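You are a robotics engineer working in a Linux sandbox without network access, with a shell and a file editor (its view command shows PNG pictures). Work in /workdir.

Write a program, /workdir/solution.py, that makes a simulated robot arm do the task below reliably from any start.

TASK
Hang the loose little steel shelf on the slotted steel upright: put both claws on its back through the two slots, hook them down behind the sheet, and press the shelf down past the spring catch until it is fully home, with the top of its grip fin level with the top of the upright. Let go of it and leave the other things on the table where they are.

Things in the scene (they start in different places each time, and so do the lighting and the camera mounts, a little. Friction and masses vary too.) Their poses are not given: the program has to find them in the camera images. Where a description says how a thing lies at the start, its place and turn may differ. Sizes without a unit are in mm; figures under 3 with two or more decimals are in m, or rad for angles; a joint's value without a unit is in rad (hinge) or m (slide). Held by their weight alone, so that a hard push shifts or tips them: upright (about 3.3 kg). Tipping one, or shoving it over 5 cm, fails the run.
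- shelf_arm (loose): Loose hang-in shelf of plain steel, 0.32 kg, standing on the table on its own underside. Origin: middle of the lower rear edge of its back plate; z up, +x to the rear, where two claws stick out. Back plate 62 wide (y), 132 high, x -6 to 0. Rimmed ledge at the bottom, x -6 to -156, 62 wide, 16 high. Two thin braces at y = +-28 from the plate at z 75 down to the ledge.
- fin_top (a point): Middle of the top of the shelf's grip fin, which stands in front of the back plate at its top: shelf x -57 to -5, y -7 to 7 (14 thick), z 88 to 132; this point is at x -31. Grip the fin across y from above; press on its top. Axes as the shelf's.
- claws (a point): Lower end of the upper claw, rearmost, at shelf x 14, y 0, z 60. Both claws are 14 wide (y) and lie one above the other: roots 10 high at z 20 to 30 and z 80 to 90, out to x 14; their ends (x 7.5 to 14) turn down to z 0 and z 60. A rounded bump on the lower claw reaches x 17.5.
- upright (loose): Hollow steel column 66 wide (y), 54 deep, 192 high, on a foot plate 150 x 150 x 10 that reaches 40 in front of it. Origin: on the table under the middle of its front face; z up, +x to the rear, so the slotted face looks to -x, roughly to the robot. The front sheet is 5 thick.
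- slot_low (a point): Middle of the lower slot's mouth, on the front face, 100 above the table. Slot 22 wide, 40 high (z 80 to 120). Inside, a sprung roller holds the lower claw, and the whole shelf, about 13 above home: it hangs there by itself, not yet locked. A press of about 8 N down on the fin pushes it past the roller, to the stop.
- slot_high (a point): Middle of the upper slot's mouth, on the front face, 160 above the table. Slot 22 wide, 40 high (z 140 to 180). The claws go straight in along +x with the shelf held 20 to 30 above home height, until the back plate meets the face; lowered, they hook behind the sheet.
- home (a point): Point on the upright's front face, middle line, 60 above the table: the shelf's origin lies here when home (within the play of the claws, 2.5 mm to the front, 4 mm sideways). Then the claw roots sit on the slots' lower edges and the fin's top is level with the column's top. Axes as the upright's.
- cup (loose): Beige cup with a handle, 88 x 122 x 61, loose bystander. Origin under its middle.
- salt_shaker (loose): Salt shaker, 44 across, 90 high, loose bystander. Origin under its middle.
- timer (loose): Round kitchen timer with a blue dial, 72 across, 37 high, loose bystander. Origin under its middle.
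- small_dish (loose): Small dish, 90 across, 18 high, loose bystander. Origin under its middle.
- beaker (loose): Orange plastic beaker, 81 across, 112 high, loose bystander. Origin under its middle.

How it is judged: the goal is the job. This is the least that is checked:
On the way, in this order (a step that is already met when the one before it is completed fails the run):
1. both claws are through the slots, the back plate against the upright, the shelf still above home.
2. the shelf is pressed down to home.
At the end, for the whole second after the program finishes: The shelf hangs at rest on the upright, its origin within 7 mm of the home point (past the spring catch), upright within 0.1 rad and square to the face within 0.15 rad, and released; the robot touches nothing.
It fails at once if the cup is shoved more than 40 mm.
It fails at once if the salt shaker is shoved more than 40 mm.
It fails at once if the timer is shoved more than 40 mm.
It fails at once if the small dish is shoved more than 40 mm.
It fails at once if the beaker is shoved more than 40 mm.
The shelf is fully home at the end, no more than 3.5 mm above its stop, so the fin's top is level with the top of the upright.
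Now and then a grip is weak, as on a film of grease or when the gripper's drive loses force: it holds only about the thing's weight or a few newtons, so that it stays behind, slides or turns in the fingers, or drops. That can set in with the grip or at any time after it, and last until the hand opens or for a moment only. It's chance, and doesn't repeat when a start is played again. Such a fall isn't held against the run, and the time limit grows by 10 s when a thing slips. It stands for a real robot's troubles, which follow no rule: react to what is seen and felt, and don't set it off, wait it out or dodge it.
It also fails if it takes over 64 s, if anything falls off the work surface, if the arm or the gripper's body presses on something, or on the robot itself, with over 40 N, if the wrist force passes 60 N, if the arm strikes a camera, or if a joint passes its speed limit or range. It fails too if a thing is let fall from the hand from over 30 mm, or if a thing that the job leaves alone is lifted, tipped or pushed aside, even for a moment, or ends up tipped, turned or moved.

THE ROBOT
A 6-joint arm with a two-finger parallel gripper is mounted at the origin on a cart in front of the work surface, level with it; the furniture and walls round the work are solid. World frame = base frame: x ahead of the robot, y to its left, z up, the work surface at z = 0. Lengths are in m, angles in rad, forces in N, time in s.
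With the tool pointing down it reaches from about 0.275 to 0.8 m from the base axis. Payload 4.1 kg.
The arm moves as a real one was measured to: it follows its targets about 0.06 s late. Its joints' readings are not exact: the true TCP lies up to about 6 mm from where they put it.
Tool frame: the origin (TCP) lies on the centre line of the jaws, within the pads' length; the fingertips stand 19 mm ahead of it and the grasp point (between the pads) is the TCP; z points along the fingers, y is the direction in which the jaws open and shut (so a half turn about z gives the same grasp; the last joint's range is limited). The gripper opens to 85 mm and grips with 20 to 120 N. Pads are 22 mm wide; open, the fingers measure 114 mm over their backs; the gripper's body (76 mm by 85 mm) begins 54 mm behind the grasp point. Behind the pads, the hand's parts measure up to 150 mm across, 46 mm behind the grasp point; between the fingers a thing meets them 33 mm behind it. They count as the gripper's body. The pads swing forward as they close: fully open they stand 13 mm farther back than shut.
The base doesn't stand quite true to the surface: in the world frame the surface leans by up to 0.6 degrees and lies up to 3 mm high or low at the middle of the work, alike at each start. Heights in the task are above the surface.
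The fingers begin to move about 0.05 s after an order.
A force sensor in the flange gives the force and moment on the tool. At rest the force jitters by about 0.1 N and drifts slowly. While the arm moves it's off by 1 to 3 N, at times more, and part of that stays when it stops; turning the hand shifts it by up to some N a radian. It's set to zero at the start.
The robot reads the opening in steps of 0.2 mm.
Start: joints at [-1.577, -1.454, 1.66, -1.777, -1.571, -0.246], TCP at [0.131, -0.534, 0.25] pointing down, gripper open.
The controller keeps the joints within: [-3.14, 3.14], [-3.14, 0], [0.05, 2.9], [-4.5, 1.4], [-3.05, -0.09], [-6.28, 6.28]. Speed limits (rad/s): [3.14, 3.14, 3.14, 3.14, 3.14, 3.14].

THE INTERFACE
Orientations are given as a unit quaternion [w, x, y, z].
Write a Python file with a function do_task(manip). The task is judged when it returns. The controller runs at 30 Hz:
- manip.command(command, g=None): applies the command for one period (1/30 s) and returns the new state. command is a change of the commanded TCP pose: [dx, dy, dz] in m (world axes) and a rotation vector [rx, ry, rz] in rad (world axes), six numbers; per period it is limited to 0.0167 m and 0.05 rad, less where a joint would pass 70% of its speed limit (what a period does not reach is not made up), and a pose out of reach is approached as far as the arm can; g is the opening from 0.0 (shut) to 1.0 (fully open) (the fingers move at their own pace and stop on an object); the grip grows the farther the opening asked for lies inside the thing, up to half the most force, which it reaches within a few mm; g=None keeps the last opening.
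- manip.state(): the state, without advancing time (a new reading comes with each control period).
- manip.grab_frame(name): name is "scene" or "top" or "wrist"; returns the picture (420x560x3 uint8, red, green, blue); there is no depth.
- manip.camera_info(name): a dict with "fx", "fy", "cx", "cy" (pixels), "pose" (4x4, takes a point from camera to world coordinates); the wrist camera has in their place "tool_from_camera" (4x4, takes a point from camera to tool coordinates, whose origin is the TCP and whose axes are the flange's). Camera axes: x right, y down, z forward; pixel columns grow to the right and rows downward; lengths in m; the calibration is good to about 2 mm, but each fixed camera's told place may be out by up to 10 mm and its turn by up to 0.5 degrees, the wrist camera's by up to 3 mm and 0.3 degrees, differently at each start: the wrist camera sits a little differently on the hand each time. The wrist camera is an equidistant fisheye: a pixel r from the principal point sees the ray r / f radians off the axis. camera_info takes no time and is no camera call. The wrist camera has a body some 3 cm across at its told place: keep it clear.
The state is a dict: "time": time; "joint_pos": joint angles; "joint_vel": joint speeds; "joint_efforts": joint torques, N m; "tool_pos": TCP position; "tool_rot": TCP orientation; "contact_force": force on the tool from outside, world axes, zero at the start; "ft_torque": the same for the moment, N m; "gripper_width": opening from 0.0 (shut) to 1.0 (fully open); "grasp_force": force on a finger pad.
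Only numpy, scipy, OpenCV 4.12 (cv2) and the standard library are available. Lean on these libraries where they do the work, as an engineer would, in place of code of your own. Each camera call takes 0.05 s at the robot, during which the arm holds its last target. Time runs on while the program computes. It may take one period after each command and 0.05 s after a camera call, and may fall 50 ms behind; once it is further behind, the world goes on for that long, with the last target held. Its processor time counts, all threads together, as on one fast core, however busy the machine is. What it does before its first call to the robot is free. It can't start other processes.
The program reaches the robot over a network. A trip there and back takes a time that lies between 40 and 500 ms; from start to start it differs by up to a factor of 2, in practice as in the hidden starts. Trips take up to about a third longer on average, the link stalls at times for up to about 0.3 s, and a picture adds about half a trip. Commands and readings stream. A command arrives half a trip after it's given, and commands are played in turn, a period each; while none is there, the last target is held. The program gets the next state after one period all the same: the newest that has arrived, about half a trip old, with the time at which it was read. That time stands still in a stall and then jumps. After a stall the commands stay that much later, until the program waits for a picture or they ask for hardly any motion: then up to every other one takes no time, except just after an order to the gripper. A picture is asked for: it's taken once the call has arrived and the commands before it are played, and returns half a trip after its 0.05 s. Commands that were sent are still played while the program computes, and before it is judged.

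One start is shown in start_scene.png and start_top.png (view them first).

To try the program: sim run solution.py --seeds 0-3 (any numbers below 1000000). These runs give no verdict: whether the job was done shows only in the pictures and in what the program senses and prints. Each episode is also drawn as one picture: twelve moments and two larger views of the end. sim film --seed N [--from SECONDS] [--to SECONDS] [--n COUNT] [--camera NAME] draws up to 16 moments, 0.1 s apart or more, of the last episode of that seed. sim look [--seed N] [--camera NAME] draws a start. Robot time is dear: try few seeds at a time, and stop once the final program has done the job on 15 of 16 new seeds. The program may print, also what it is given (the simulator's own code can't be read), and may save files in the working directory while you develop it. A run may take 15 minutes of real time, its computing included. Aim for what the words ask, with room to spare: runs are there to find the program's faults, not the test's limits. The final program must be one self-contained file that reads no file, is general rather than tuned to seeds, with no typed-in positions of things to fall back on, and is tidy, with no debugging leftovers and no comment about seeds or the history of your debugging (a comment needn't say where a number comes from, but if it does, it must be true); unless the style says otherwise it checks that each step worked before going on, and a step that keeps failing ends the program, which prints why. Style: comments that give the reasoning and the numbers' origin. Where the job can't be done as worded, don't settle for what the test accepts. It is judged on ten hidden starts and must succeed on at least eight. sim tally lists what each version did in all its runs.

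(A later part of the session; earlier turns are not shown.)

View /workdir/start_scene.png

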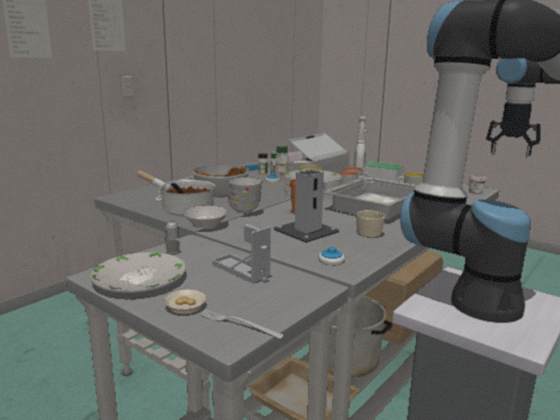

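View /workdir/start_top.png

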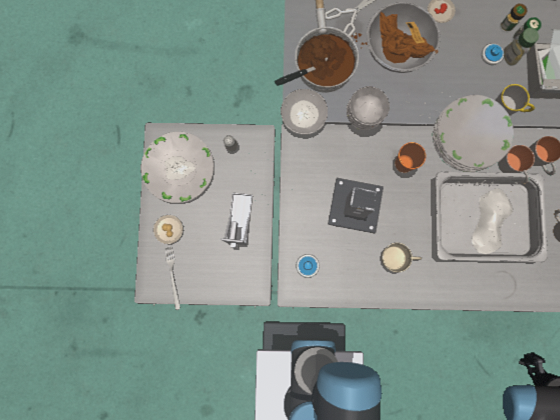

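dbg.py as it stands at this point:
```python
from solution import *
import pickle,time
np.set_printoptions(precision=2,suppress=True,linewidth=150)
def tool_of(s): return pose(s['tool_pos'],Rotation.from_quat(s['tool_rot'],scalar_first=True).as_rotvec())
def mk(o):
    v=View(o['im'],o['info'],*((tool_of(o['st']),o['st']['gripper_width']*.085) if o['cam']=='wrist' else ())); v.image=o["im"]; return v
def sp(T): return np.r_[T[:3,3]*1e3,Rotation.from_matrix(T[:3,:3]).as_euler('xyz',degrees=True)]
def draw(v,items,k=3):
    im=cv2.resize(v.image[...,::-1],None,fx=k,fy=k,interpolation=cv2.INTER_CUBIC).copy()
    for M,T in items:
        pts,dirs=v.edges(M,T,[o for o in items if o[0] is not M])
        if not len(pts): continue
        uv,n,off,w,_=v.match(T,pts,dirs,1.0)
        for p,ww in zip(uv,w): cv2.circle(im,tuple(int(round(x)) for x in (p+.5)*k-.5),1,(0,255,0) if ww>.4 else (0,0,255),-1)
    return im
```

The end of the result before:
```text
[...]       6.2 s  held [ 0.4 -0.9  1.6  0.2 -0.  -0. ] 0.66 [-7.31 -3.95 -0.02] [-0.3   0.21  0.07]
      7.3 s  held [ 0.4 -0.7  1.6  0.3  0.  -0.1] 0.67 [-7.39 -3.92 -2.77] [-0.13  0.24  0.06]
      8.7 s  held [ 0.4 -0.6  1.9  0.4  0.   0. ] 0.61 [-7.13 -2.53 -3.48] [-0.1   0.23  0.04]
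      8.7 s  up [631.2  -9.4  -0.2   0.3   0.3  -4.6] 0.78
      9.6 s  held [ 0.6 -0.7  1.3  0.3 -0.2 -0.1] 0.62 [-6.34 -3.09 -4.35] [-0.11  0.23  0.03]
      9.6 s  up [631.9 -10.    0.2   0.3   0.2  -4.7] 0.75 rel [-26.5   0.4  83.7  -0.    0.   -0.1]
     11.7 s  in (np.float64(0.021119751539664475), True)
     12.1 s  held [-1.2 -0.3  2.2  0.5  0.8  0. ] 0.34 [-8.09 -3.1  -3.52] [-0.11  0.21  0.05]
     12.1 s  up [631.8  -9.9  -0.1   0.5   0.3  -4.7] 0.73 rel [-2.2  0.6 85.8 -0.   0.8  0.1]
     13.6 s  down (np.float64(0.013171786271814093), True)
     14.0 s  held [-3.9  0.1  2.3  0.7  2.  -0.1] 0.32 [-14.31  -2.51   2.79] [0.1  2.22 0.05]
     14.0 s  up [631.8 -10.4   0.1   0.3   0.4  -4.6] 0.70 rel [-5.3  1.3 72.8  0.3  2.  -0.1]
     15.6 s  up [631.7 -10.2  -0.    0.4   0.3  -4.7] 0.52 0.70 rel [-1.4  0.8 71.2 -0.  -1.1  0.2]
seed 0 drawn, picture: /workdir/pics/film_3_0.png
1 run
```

```bash
cd /workdir; cat > lg.py <<'E'
from dbg import *
import sys
log,pics=pickle.load(open(f'd/run_{sys.argv[1]}.pkl','rb'))
a,b,k=map(float,sys.argv[2:5])
P=log[0][2]['tool_pos'].copy()
for i,(c,g,s) in enumerate(log):
    P=P+c[:3]
    if a<=s['time']<=b and i%k==0: print(f"{s['time']:.2f}",P*1e3,s['tool_pos']*1e3,s['contact_force'],s['ft_torque'],round(s['gripper_width']*85,1),round(s['grasp_force'],1))
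w=[cv2.resize(p['im'][...,::-1],None,fx=1.1,fy=1.1) for p in pics if p['cam']=='wrist']
while len(w)%3: w.append(w[0]*0)
cv2.imwrite('d/m.png',np.vstack([np.hstack(w[i:i+3]) for i in range(0,len(w),3)]))
E
python3 lg.py 179643cd 10.8 18 2
```

View /workdir/d/m.png

View /workdir/pics/film_3_0.png

```text
10.81 [588.4   -6.15 196.15] [585.93  -5.91 195.83] [-7.41 -3.43 -3.32] [-0.11  0.22  0.06] 13.3 62.5
10.88 [589.62  -6.25 196.14] [587.04  -6.02 195.82] [-7.38 -3.16 -3.39] [-0.11  0.22  0.05] 13.3 62.5
10.94 [590.63  -6.33 196.14] [588.04  -6.09 195.83] [-7.31 -3.24 -3.79] [-0.11  0.25  0.07] 13.3 62.5
11.01 [591.72  -6.42 196.13] [589.22  -6.18 195.82] [-7.12 -3.16 -3.84] [-0.1   0.23  0.07] 13.3 62.5
11.07 [592.88  -6.52 196.13] [590.29  -6.29 195.81] [-7.52 -3.07 -4.05] [-0.11  0.23  0.03] 13.3 62.5
11.14 [593.89  -6.6  196.13] [591.34  -6.37 195.82] [-7.97 -3.35 -3.53] [-0.13  0.24  0.05] 13.3 62.5
11.21 [595.02  -6.69 196.12] [592.48  -6.46 195.81] [-7.48 -2.88 -4.05] [-0.13  0.23  0.06] 13.3 62.5
11.28 [595.02  -6.69 196.12] [593.53  -6.56 195.79] [-8.   -3.21 -3.73] [-0.12  0.26  0.05] 13.3 62.5
11.34 [595.39  -6.72 196.12] [594.58  -6.62 195.78] [-7.11 -3.   -4.05] [-0.11  0.13  0.07] 13.3 62.5
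11.41 [596.17  -6.79 196.12] [594.9   -6.67 195.74] [-7.41 -3.32 -3.78] [-0.11  0.26  0.06] 13.3 62.5
11.47 [596.25  -6.79 196.12] [595.13  -6.67 195.76] [-7.75 -3.1  -4.26] [-0.09  0.3   0.04] 13.3 62.5
11.54 [596.82  -6.84 196.12] [595.86  -6.76 195.8 ] [-7.09 -3.2  -3.87] [-0.1   0.19  0.05] 13.3 62.5
11.61 [597.34  -6.88 196.11] [596.11  -6.76 195.78] [-8.25 -2.96 -3.39] [-0.08  0.43  0.04] 13.3 62.5
11.68 [597.49  -6.9  196.11] [596.26  -6.75 195.67] [-15.09  -2.75  -1.85] [ 0.06  2.17 -0.04] 13.3 62.7
11.74 [596.48  -6.81 196.12] [596.59  -6.77 195.58] [-14.38  -2.94  -2.19] [-0.    2.08  0.02] 13.3 62.7
11.81 [596.48  -6.81 196.12] [596.82  -6.8  195.57] [-14.82  -2.65  -2.05] [0.01 2.15 0.02] 13.3 62.7
11.88 [596.48  -6.81 196.12] [596.59  -6.88 195.64] [-7.12 -3.43 -3.62] [-0.13  0.12  0.06] 13.3 62.5
11.94 [596.48  -6.81 196.12] [596.33  -6.77 195.79] [-6.95 -2.82 -3.62] [-0.11  0.23  0.06] 13.3 62.5
12.21 [596.48  -6.81 196.12] [596.33  -6.78 195.79] [-7.1  -3.08 -3.52] [-0.1   0.21  0.06] 13.3 62.5
12.28 [596.48  -6.81 196.12] [596.32  -6.78 195.77] [-6.81 -3.29 -3.76] [-0.11  0.21  0.04] 13.3 62.5
12.34 [596.47  -6.8  194.45] [596.33  -6.78 195.79] [-6.78 -3.18 -3.8 ] [-0.1   0.21  0.04] 13.3 62.5
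12.41 [596.47  -6.8  194.13] [596.35  -6.78 195.72] [-7.22 -2.92 -3.24] [-0.1   0.25  0.08] 13.3 62.5
12.47 [596.47  -6.79 193.66] [596.37  -6.78 194.65] [-7.04 -2.87 -3.4 ] [-0.09  0.19  0.04] 13.3 62.5
12.54 [596.46  -6.78 192.36] [596.27  -6.72 193.79] [-6.82 -3.02 -3.8 ] [-0.12  0.23  0.05] 13.3 62.5
12.61 [596.46  -6.78 192.  ] [596.35  -6.77 193.45] [-6.83 -2.91 -2.97] [-0.09  0.2   0.06] 13.3 62.5
12.68 [596.45  -6.77 191.35] [596.33  -6.74 192.39] [-7.01 -3.2  -3.88] [-0.1   0.2   0.04] 13.3 62.5
12.74 [596.45  -6.77 190.29] [596.28  -6.75 191.69] [-6.97 -3.12 -3.33] [-0.1   0.24  0.06] 13.3 62.5
12.81 [596.45  -6.76 189.85] [596.34  -6.73 191.2 ] [-6.71 -2.57 -3.1 ] [-0.1   0.2   0.05] 13.3 62.5
12.88 [596.44  -6.75 189.01] [596.32  -6.71 190.21] [-7.14 -3.03 -3.46] [-0.11  0.21  0.03] 13.3 62.5
12.94 [596.44  -6.75 188.17] [596.27  -6.71 189.56] [-7.02 -3.36 -3.34] [-0.11  0.23  0.08] 13.3 62.5
13.01 [596.43  -6.74 187.65] [596.33  -6.72 188.93] [-6.64 -3.59 -3.07] [-0.1   0.21  0.05] 13.3 62.5
13.07 [596.43  -6.74 186.8 ] [596.28  -6.72 188.  ] [-6.63 -3.1  -3.49] [-0.1   0.24  0.04] 13.3 62.5
13.14 [596.42  -6.73 186.  ] [596.25  -6.7  187.41] [-8.1  -3.2  -1.96] [-0.06  0.65  0.05] 13.3 62.7
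13.21 [596.42  -6.73 185.45] [596.15  -6.66 186.67] [-9.69 -3.04 -1.57] [-0.02  1.18  0.07] 13.3 62.8
13.28 [596.42  -6.72 184.52] [595.99  -6.64 185.74] [-10.28  -2.91  -3.27] [-0.    1.28  0.05] 13.3 62.7
13.34 [596.41  -6.71 183.71] [595.96  -6.64 185.04] [-10.34  -3.03  -2.89] [-0.04  1.32  0.05] 13.3 62.7
13.41 [596.41  -6.7  183.03] [595.98  -6.61 184.24] [-10.38  -3.    -3.1 ] [-0.02  1.32  0.06] 13.3 62.7
13.47 [596.4   -6.7  182.11] [595.95  -6.62 183.36] [-10.66  -2.89  -2.94] [-0.02  1.3   0.04] 13.3 62.6
13.54 [596.4   -6.69 181.38] [595.96  -6.63 182.81] [-14.3   -2.18   4.09] [0.14 2.29 0.05] 13.3 63.5
13.61 [596.41  -6.7  182.95] [596.06  -6.63 182.37] [-14.2   -2.21   7.13] [0.15 2.2  0.06] 13.3 64.0
13.68 [596.41  -6.7  182.95] [596.04  -6.62 181.69] [-14.53  -2.33   4.61] [0.13 2.47 0.04] 13.3 63.9
13.74 [596.41  -6.7  182.95] [595.68  -6.57 181.87] [-14.86  -2.51   2.09] [0.11 2.66 0.06] 13.3 63.5
13.81 [596.41  -6.7  182.95] [595.99  -6.63 182.91] [-13.84  -2.31   2.6 ] [0.13 2.32 0.06] 13.3 63.5
14.07 [596.41  -6.7  182.95] [595.95  -6.64 182.87] [-13.48  -2.33   2.92] [0.1  2.23 0.06] 13.3 63.5
14.14 [596.41  -6.7  182.95] [595.96  -6.63 182.84] [-13.46  -2.34   2.72] [0.1  2.24 0.07] 13.3 63.5
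14.21 [596.41  -6.7  182.95] [596.25  -6.67 182.9 ] [-6.82 -3.11  0.43] [-0.1   0.2   0.04] 19.1 0.0
14.28 [596.41  -6.7  182.95] [596.43  -6.71 182.98] [-7.18 -3.08  0.19] [-0.09  0.23  0.05] 28.9 0.0
14.34 [596.41  -6.7  183.57] [596.42  -6.71 182.99] [-7.35 -3.08  0.07] [-0.1   0.26  0.04] 34.9 0.0
14.41 [596.41  -6.7  188.4 ] [596.41  -6.73 182.97] [-7.37 -2.93  0.14] [-0.11  0.25  0.05] 35.0 0.0
14.47 [596.41  -6.7  197.1 ] [596.32  -6.67 183.4 ] [-7.08 -3.11 -0.94] [-0.1   0.25  0.04] 35.0 0.0
14.54 [596.41  -6.7  207.95] [596.19  -6.68 186.98] [-7.22 -3.35 -1.72] [-0.13  0.24  0.05] 35.0 0.0
14.61 [596.41  -6.7  218.79] [596.23  -6.67 194.78] [-6.83 -3.58 -0.71] [-0.1   0.21  0.04] 35.0 0.0
14.68 [596.41  -6.7  227.49] [596.32  -6.69 205.33] [-7.   -3.02 -0.7 ] [-0.1   0.21  0.05] 35.0 0.0
14.74 [596.41  -6.7  232.32] [596.45  -6.71 216.43] [-7.15 -3.6   0.04] [-0.11  0.23  0.03] 35.0 0.0
14.81 [596.41  -6.7  232.95] [596.56  -6.74 225.86] [-6.76 -2.65  1.68] [-0.11  0.25  0.04] 35.0 0.0
14.88 [596.41  -6.7  232.95] [596.64  -6.75 231.75] [-6.93 -3.7   0.71] [-0.12  0.23  0.05] 35.0 0.0
14.94 [596.41  -6.7  232.95] [596.6   -6.74 233.38] [-7.06 -3.43  0.01] [-0.12  0.23  0.04] 33.6 0.0
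15.01 [596.41  -6.7  232.95] [596.48  -6.71 233.16] [-7.25 -3.2  -0.44] [-0.1   0.22  0.06] 24.2 0.0
15.07 [596.41  -6.7  232.95] [596.42  -6.7  233.03] [-7.06 -3.21 -0.23] [-0.12  0.24  0.05] 14.3 0.0
15.14 [596.41  -6.7  232.95] [596.41  -6.72 233.  ] [-7.2  -3.08 -0.34] [-0.11  0.25  0.05] 4.4 0.0
15.21 [596.41  -6.7  232.95] [596.42  -6.7  232.98] [-7.17 -3.26 -0.33] [-0.12  0.25  0.06] 0.0 0.0
15.28 [596.41  -6.7  232.95] [596.41  -6.68 232.98] [-7.01 -3.31 -0.18] [-0.12  0.24  0.05] 0.0 0.0
15.34 [596.41  -6.7  232.95] [596.42  -6.7  232.98] [-7.24 -3.2  -0.21] [-0.1   0.25  0.04] 0.0 0.0
15.61 [596.97  -6.8  232.8 ] [596.42  -6.7  232.96] [-7.32 -3.32 -0.25] [-0.12  0.24  0.05] 0.0 0.0
15.68 [600.94  -7.48 231.76] [596.42  -6.71 232.99] [-6.96 -3.32 -0.02] [-0.11  0.23  0.04] 0.0 0.0
15.74 [606.55  -8.47 230.29] [596.9   -6.79 232.9 ] [-7.59 -3.02  0.29] [-0.09  0.35  0.06] 0.0 0.0
15.81 [610.52  -9.17 229.25] [600.04  -7.27 232.17] [-8.02 -3.06  0.39] [-0.08  0.34  0.05] 0.0 0.0
15.88 [611.07  -9.27 229.1 ] [605.28  -8.19 230.83] [-6.79 -3.03 -0.09] [-0.12  0.21  0.06] 0.0 0.0
15.94 [611.07  -9.27 229.1 ] [609.66  -9.07 229.49] [-6.04 -2.96 -0.51] [-0.14  0.09  0.06] 0.0 0.0
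16.01 [611.07  -9.27 229.1 ] [611.07  -9.34 228.98] [-7.02 -2.97  0.09] [-0.13  0.19  0.06] 0.0 0.0
16.07 [611.07  -9.27 229.1 ] [611.12  -9.33 228.97] [-7.28 -2.99  0.21] [-0.1   0.24  0.06] 0.0 0.0
16.14 [611.07  -9.27 228.27] [611.09  -9.3  229.04] [-7.15 -2.9   0.08] [-0.12  0.25  0.07] 0.0 0.0
16.21 [611.06  -9.26 227.17] [611.08  -9.29 229.1 ] [-7.38 -3.04 -0.05] [-0.11  0.25  0.06] 0.0 0.0
16.27 [611.06  -9.26 227.14] [611.16  -9.26 228.65] [-7.1  -3.16  0.5 ] [-0.12  0.24  0.07] 0.0 0.0
16.34 [611.06  -9.25 226.06] [611.05  -9.25 227.39] [-7.25 -3.35 -0.27] [-0.11  0.24  0.05] 0.0 0.0
16.41 [611.05  -9.24 225.23] [611.04  -9.26 227.04] [-7.58 -3.24  0.44] [-0.09  0.24  0.07] 0.0 0.0
16.48 [611.05  -9.24 224.96] [611.11  -9.25 226.42] [-7.14 -2.9   0.27] [-0.12  0.24  0.05] 0.0 0.0
16.54 [611.05  -9.23 223.92] [611.04  -9.23 225.4 ] [-7.16 -3.09 -0.22] [-0.12  0.24  0.06] 0.0 0.0
16.61 [611.04  -9.23 223.26] [611.04  -9.24 224.98] [-6.89 -2.98  0.08] [-0.11  0.24  0.05] 0.0 0.0
16.68 [611.04  -9.23 222.73] [611.09  -9.23 224.23] [-7.15 -2.86  0.32] [-0.11  0.22  0.06] 0.0 0.0
16.74 [611.03  -9.22 221.84] [611.05  -9.22 223.41] [-7.14 -3.   -0.06] [-0.11  0.24  0.05] 0.0 0.0
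16.81 [611.03  -9.21 221.21] [611.06  -9.21 222.86] [-7.93 -2.8   2.52] [-0.14  0.42  0.05] 0.0 1.4
16.88 [611.03  -9.21 220.73] [611.22  -9.28 222.45] [-7.08 -3.1   7.2 ] [-0.12  0.26  0.05] 0.0 3.5
16.94 [611.03  -9.21 220.36] [611.33  -9.28 222.  ] [-6.53 -3.58  5.76] [-0.14  0.04  0.05] 0.0 2.9
17.01 [611.02  -9.21 219.83] [611.33  -9.29 221.43] [-5.53 -3.78  4.81] [-0.2  -0.17  0.04] 0.0 2.3
17.07 [611.02  -9.2  219.3 ] [611.34  -9.31 220.97] [-5.14 -3.29  4.46] [-0.19 -0.29  0.04] 0.0 2.0
17.14 [611.02  -9.2  218.86] [611.37  -9.29 220.5 ] [-4.61 -3.16  3.75] [-0.2  -0.4   0.07] 0.0 1.6
17.21 [611.01  -9.19 218.26] [611.37  -9.3  219.88] [-3.99 -3.47  2.51] [-0.2  -0.58  0.05] 0.0 1.3
17.27 [611.01  -9.19 217.65] [611.18  -9.25 219.23] [-6.27 -3.21  0.54] [-0.14  0.11  0.07] 0.0 0.1
17.34 [611.01  -9.18 216.97] [611.05  -9.22 218.49] [-7.   -3.38 -0.09] [-0.14  0.25  0.06] 0.0 0.0
17.41 [611.    -9.18 216.23] [611.02  -9.19 217.81] [-6.84 -3.43 -0.13] [-0.15  0.22  0.06] 0.0 0.0
17.48 [611.    -9.17 215.55] [611.02  -9.19 217.17] [-7.01 -3.22 -0.16] [-0.15  0.22  0.06] 0.0 0.0
17.54 [610.99  -9.17 214.86] [611.02  -9.18 216.4 ] [-7.09 -3.4  -0.12] [-0.13  0.23  0.06] 0.0 0.0
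17.61 [610.99  -9.16 214.15] [611.02  -9.17 215.73] [-7.35 -2.92 -0.32] [-0.14  0.24  0.04] 0.0 0.0
17.68 [610.99  -9.16 213.45] [611.02  -9.16 215.05] [-7.49 -3.22 -0.26] [-0.14  0.25  0.07] 0.0 0.0
17.74 [610.99  -9.16 213.13] [611.   -9.2 214.3] [-7.66 -3.14  0.06] [-0.12  0.26  0.05] 0.0 0.0
17.81 [610.99  -9.16 213.13] [611.    -9.16 213.64] [-7.28 -2.94  0.04] [-0.12  0.23  0.06] 0.0 0.0
17.88 [610.98  -9.15 212.61] [610.97  -9.15 213.17] [-7.19 -2.89 -0.29] [-0.12  0.23  0.06] 0.0 0.0
17.94 [610.98  -9.15 212.39] [610.99  -9.16 213.11] [-7.19 -2.98  0.2 ] [-0.12  0.24  0.05] 0.0 0.0
```

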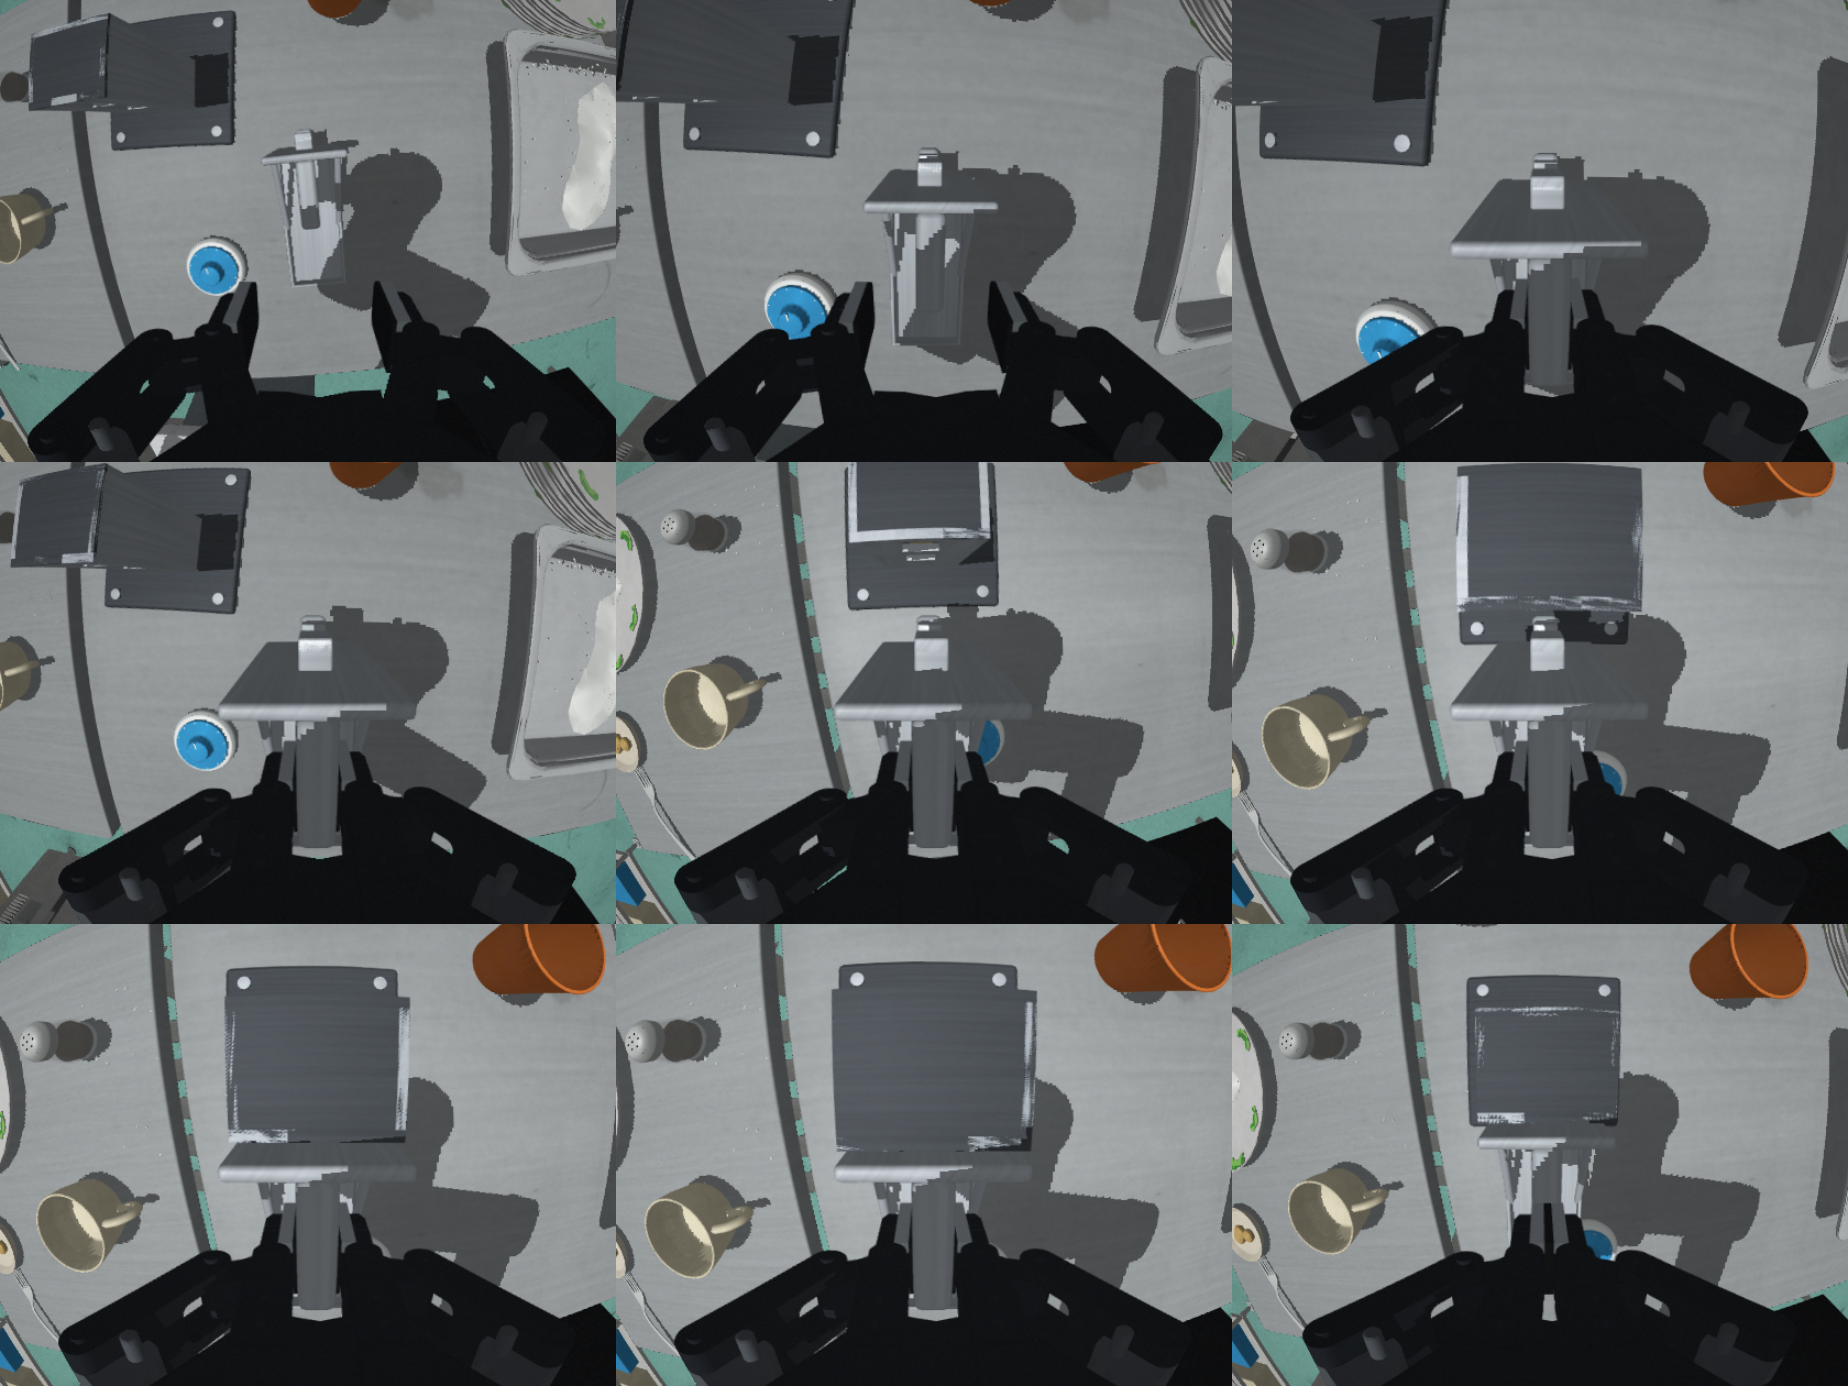

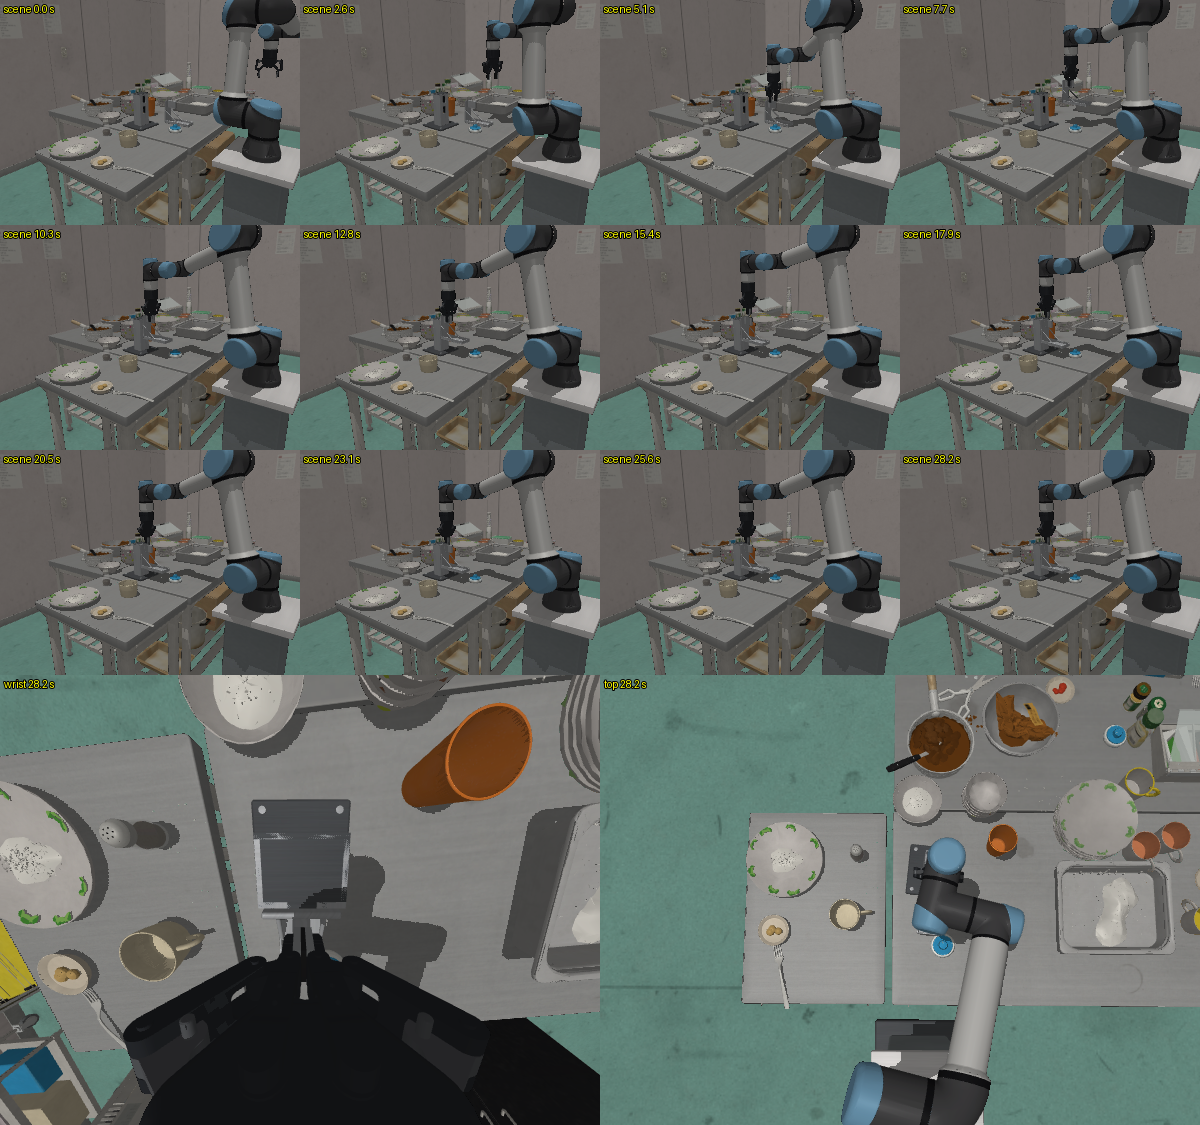

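```bash
cd /workdir; python3 lg.py 179643cd 17.9 19.6 3; python3 lg.py 179643cd 27.9 29 3; for s in 23 30 33; do python3 -c "
import cv2;cv2.imwrite('d/z$s.png',cv2.resize(cv2.imread('d/top_$s.png')[150:310,200:470],None,fx=2.5,fy=2.5))"; done; python3 -c "
import cv2,numpy as np;cv2.imwrite('d/m.png',np.hstack([cv2.imread(f'd/z{s}.png') for s in (23,30,33)]))"
```

View /workdir/d/m.png

```text
17.94 [610.98  -9.15 212.39] [610.99  -9.16 213.11] [-7.19 -2.98  0.2 ] [-0.12  0.24  0.05] 0.0 0.0
18.04 [610.98  -9.15 212.08] [611.    -9.15 212.6 ] [-6.94 -2.97  0.14] [-0.12  0.24  0.05] 0.0 0.0
18.14 [610.98  -9.15 211.66] [611.01  -9.16 212.33] [-7.02 -3.07  0.58] [-0.12  0.22  0.05] 0.0 0.0
18.24 [610.98  -9.14 211.29] [610.99  -9.17 211.82] [-7.29 -3.32 -0.22] [-0.12  0.24  0.08] 0.0 0.0
18.34 [610.97  -9.14 210.91] [610.98  -9.14 211.53] [-7.01 -3.4   0.18] [-0.12  0.23  0.06] 0.0 0.0
18.44 [610.97  -9.14 210.51] [610.98  -9.15 211.06] [-7.04 -3.18  0.17] [-0.12  0.21  0.05] 0.0 0.0
18.54 [610.97  -9.14 210.15] [611.    -9.15 210.77] [-6.99 -3.23  0.54] [-0.12  0.23  0.07] 0.0 0.0
18.64 [610.97  -9.13 209.71] [610.98  -9.15 210.3 ] [-7.32 -3.19  0.34] [-0.11  0.23  0.05] 0.0 0.0
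18.74 [610.96  -9.13 209.39] [610.97  -9.15 209.96] [-7.2  -3.26  0.37] [-0.13  0.24  0.09] 0.0 0.0
18.84 [610.96  -9.13 209.08] [611.04  -9.16 209.8 ] [-8.91 -2.93  4.15] [-0.08  0.68  0.05] 0.0 2.1
18.94 [610.96  -9.13 209.01] [611.07  -9.16 209.68] [-9.82 -3.12  7.63] [-0.04  1.02  0.07] 0.0 3.7
19.04 [610.96  -9.13 208.96] [611.06  -9.17 209.68] [-10.22  -2.99   7.75] [-0.03  1.06  0.05] 0.0 3.9
19.14 [610.96  -9.13 208.96] [611.09  -9.18 209.71] [-10.45  -2.98   8.18] [-0.05  1.1   0.05] 0.0 4.1
19.24 [610.96  -9.13 208.95] [611.07  -9.17 209.68] [-10.36  -2.78   8.23] [-0.03  1.11  0.06] 0.0 4.1
19.34 [610.96  -9.13 208.95] [611.07  -9.19 209.68] [-10.27  -2.79   8.16] [-0.02  1.09  0.07] 0.0 4.1
19.44 [610.96  -9.13 208.95] [611.09  -9.16 209.69] [-10.33  -2.8    8.29] [-0.03  1.11  0.07] 0.0 4.1
19.54 [610.96  -9.13 208.95] [611.06  -9.16 209.67] [-10.32  -3.05   8.39] [-0.02  1.1   0.05] 0.0 4.1
27.94 [610.96  -9.13 208.91] [611.08  -9.16 209.69] [-10.41  -3.03   8.64] [-0.01  1.16  0.05] 0.0 4.3
28.04 [610.96  -9.13 208.91] [611.08  -9.17 209.67] [-10.41  -2.88   8.77] [-0.02  1.16  0.08] 0.0 4.3
```

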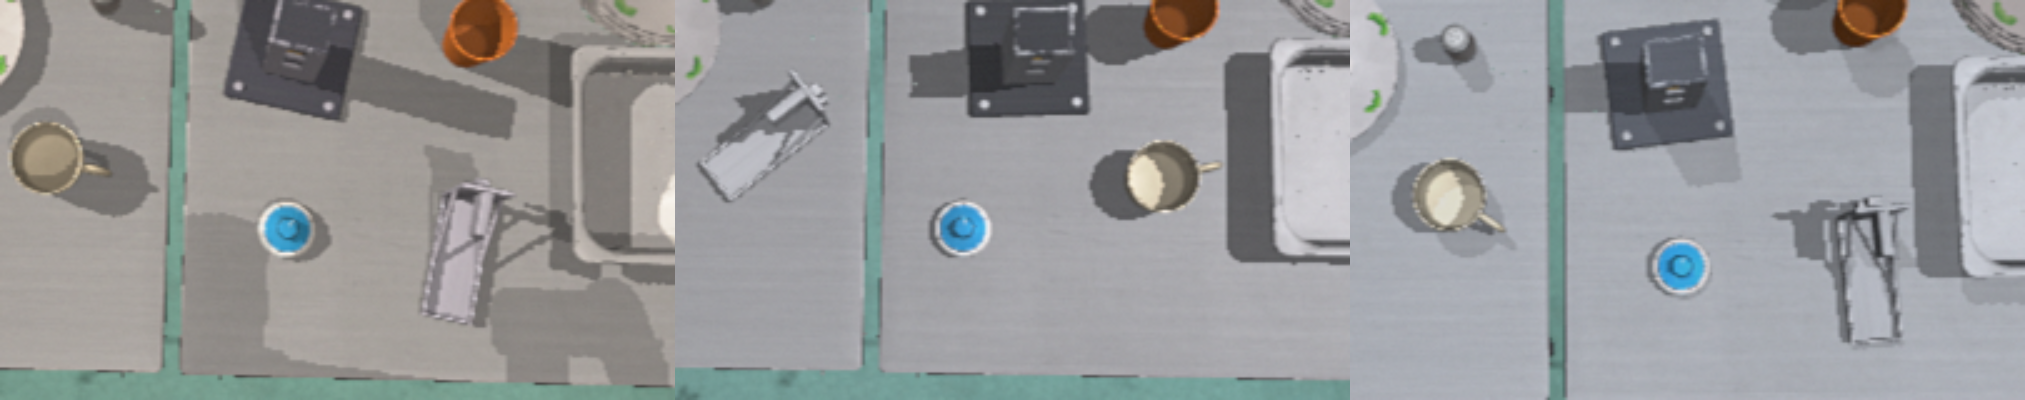

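```bash
cd /workdir; cat > t4.py <<'E'
from dbg import *
import sys
from multiprocessing import Pool
info=pickle.load(open('d/a.pkl','rb'))[0]['info']
GT=[(579,-163,-1),(362,-272,179),(522,-226,-16),(480,-127,108),(513,-220,-9),(594,-205,0),(459,194,-96),(531,254,12),(536,300,28),(468,191,12),(375,-364,-92),(450,310,20),(579,-162,-16),(537,-169,-20),(456,185,8),(495,290,-20),(552,158,-124),(618,188,0),(543,179,-97),(480,-244,-80),(480,324,117),(525,263,-8),(426,-109,108),(500,-215,-12),(480,-280,-36),(489,257,-20),(474,268,-16),(492,-154,-12),(561,-142,92),(501,-160,68),(636,190,-50),(576,-130,32),(432,362,84),(504,-257,2),(462,360,44),(417,-160,168),(489,-124,40),(405,-205,174),(546,209,0),(462,-244,-40),(447,356,108),(534,239,4),(534,338,16),(458,-295,-44),(483,-250,-76),(576,260,-24),(534,-232,10),(552,-217,-4)]
def sc(view,model,blur,faint,post):
    centre=np.array([.53,0,0]);half=(.29,.55);cell=.003;yaws=np.arange(0,360,4)*DEG
    pts, steps = model.pts[model.plan], model.steps[model.plan]
    pad = int(norm(pts[:, :2], axis=1).max() / cell) + 2
    low = centre[:2] - half
    nx, ny = np.ceil(2 * np.array(half) / cell).astype(int)
    xs, ys = np.meshgrid(low[0] + cell * np.arange(-pad, nx + pad), low[1] + cell * np.arange(-pad, ny + pad))
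    fields = {}
    for z in np.unique(pts[:, 2]):
        uv = view.project(np.dstack([xs, ys, np.full_like(xs, centre[2] + z)]))
        gx, gy = gradients(sample(view.grey, uv))
        a,b,c=[cv2.GaussianBlur(f,(0,0),blur) if blur else f for f in (gx*gx-gy*gy,2*gx*gy,gx*gx+gy*gy)]
        scale = view.inside(uv) / (c + np.float32(faint ** 2))
        fields[z] = [cv2.GaussianBlur(f * scale, (0, 0), post) if post else f*scale for f in (a,b)]
    S = np.zeros((2,len(yaws), ny, nx), np.float32)
    for k, yaw in enumerate(yaws):
        agree = {z: cv2.addWeighted(c, -np.cos(2 * yaw), s, -np.sin(2 * yaw), 0) for z, (c, s) in fields.items()}
        cells = np.rint(apply(pose(rotvec=yaw * Z), pts)[:, :2] / cell).astype(int) + pad
        for (i, j), z, rx in zip(cells, pts[:, 2], steps[:, 0] > 0):
            S[int(rx),k]+=agree[z][j:j + ny, i:i + nx]
    n=(steps[:,0]>0).sum()
    return S[1]/n,-S[0]/(len(pts)-n),low,yaws
def one(a):
    s,par=a
    v=View(cv2.imread(f'd/top_{s}.png')[...,::-1],info);A,B,low,yaws=sc(v,SHELF,*par)
    g=GT[s];i,j=[int((g[k]*MM-low[k])/.003) for k in(0,1)];al=np.cos(yaws-g[2]*DEG)>np.cos(13*DEG);o=[]
    for S in (A*.6+B*.4,np.sqrt(np.maximum(A,0)*np.maximum(B,0)),np.minimum(A,B)):
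        t=S[al,j-7:j+8,i-7:i+8].max();S[:,max(j-70,0):j+70,max(i-70,0):i+70][...]=np.where(True,S[:,max(j-70,0):j+70,max(i-70,0):i+70],0);S[al,j-14:j+15,i-14:i+15]=0;o.append(t/S.max())
    return o
with Pool(4) as p:
  for par in [(0,.012,.7),(0,.012,0),(0,.025,.5),(.7,.012,0),(.7,.025,0),(1,.02,0)]:
    r=np.array(p.map(one,[(s,par) for s in range(48)]));print(par)
    for c in r.T: print('  ',np.sort(c)[:6],np.argsort(c)[:6],np.median(c).round(2))
E
python3 t4.py
```

```text
(0, 0.012, 0.7)
   [0.78 0.97 0.99 1.01 1.04 1.05] [23 18  9 33 30 13] 1.22
   [0.79 0.91 0.95 1.06 1.07 1.08] [23 46  9  7 15 22] 1.26
   [0.71 0.8  0.88 0.97 1.01 1.06] [46 23 15 33  7 31] 1.31
(0, 0.012, 0)
   [0.81 0.94 1.06 1.06 1.1  1.13] [23  9 18 33 13 45] 1.24
   [0.81 0.9  0.99 1.08 1.12 1.12] [23  9 46 15 14  8] 1.28
   [0.75 0.85 0.94 1.   1.12 1.19] [23 46  9 15 45 31] 1.35
(0, 0.025, 0.5)
   [0.72 0.97 1.01 1.03 1.05 1.07] [23 18  9 33 30 22] 1.19
   [0.71 0.88 0.97 1.03 1.03 1.06] [23 46  9 18 22 14] 1.24
   [0.67 0.69 0.9  1.01 1.08 1.09] [23 46 15  9  7 31] 1.32
(0.7, 0.012, 0)
   [0.86 1.06 1.1  1.11 1.11 1.12] [23  9 30  7 46 18] 1.29
   [0.97 1.05 1.06 1.09 1.12 1.13] [23  9 46  7 33 36] 1.34
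   [0.88 0.97 1.05 1.06 1.08 1.1 ] [46 15 23  7 33 26] 1.37
(0.7, 0.025, 0)
   [0.84 1.06 1.07 1.08 1.08 1.13] [23 18 30  9  7 14] 1.26
   [0.91 0.98 1.06 1.09 1.1  1.13] [23 46  7  9 36 14] 1.34
   [0.85 0.88 0.95 1.01 1.09 1.13] [46 15 23  7 36  9] 1.38
(1, 0.02, 0)
   [0.85 0.98 1.02 1.05 1.08 1.09] [23  7  2 30  9 18] 1.25
   [0.95 0.96 0.99 1.08 1.11 1.11] [ 7 23 46 36  2 15] 1.31
   [0.84 0.88 0.91 0.98 1.01 1.05] [46 15  7 36 23 26] 1.31
```

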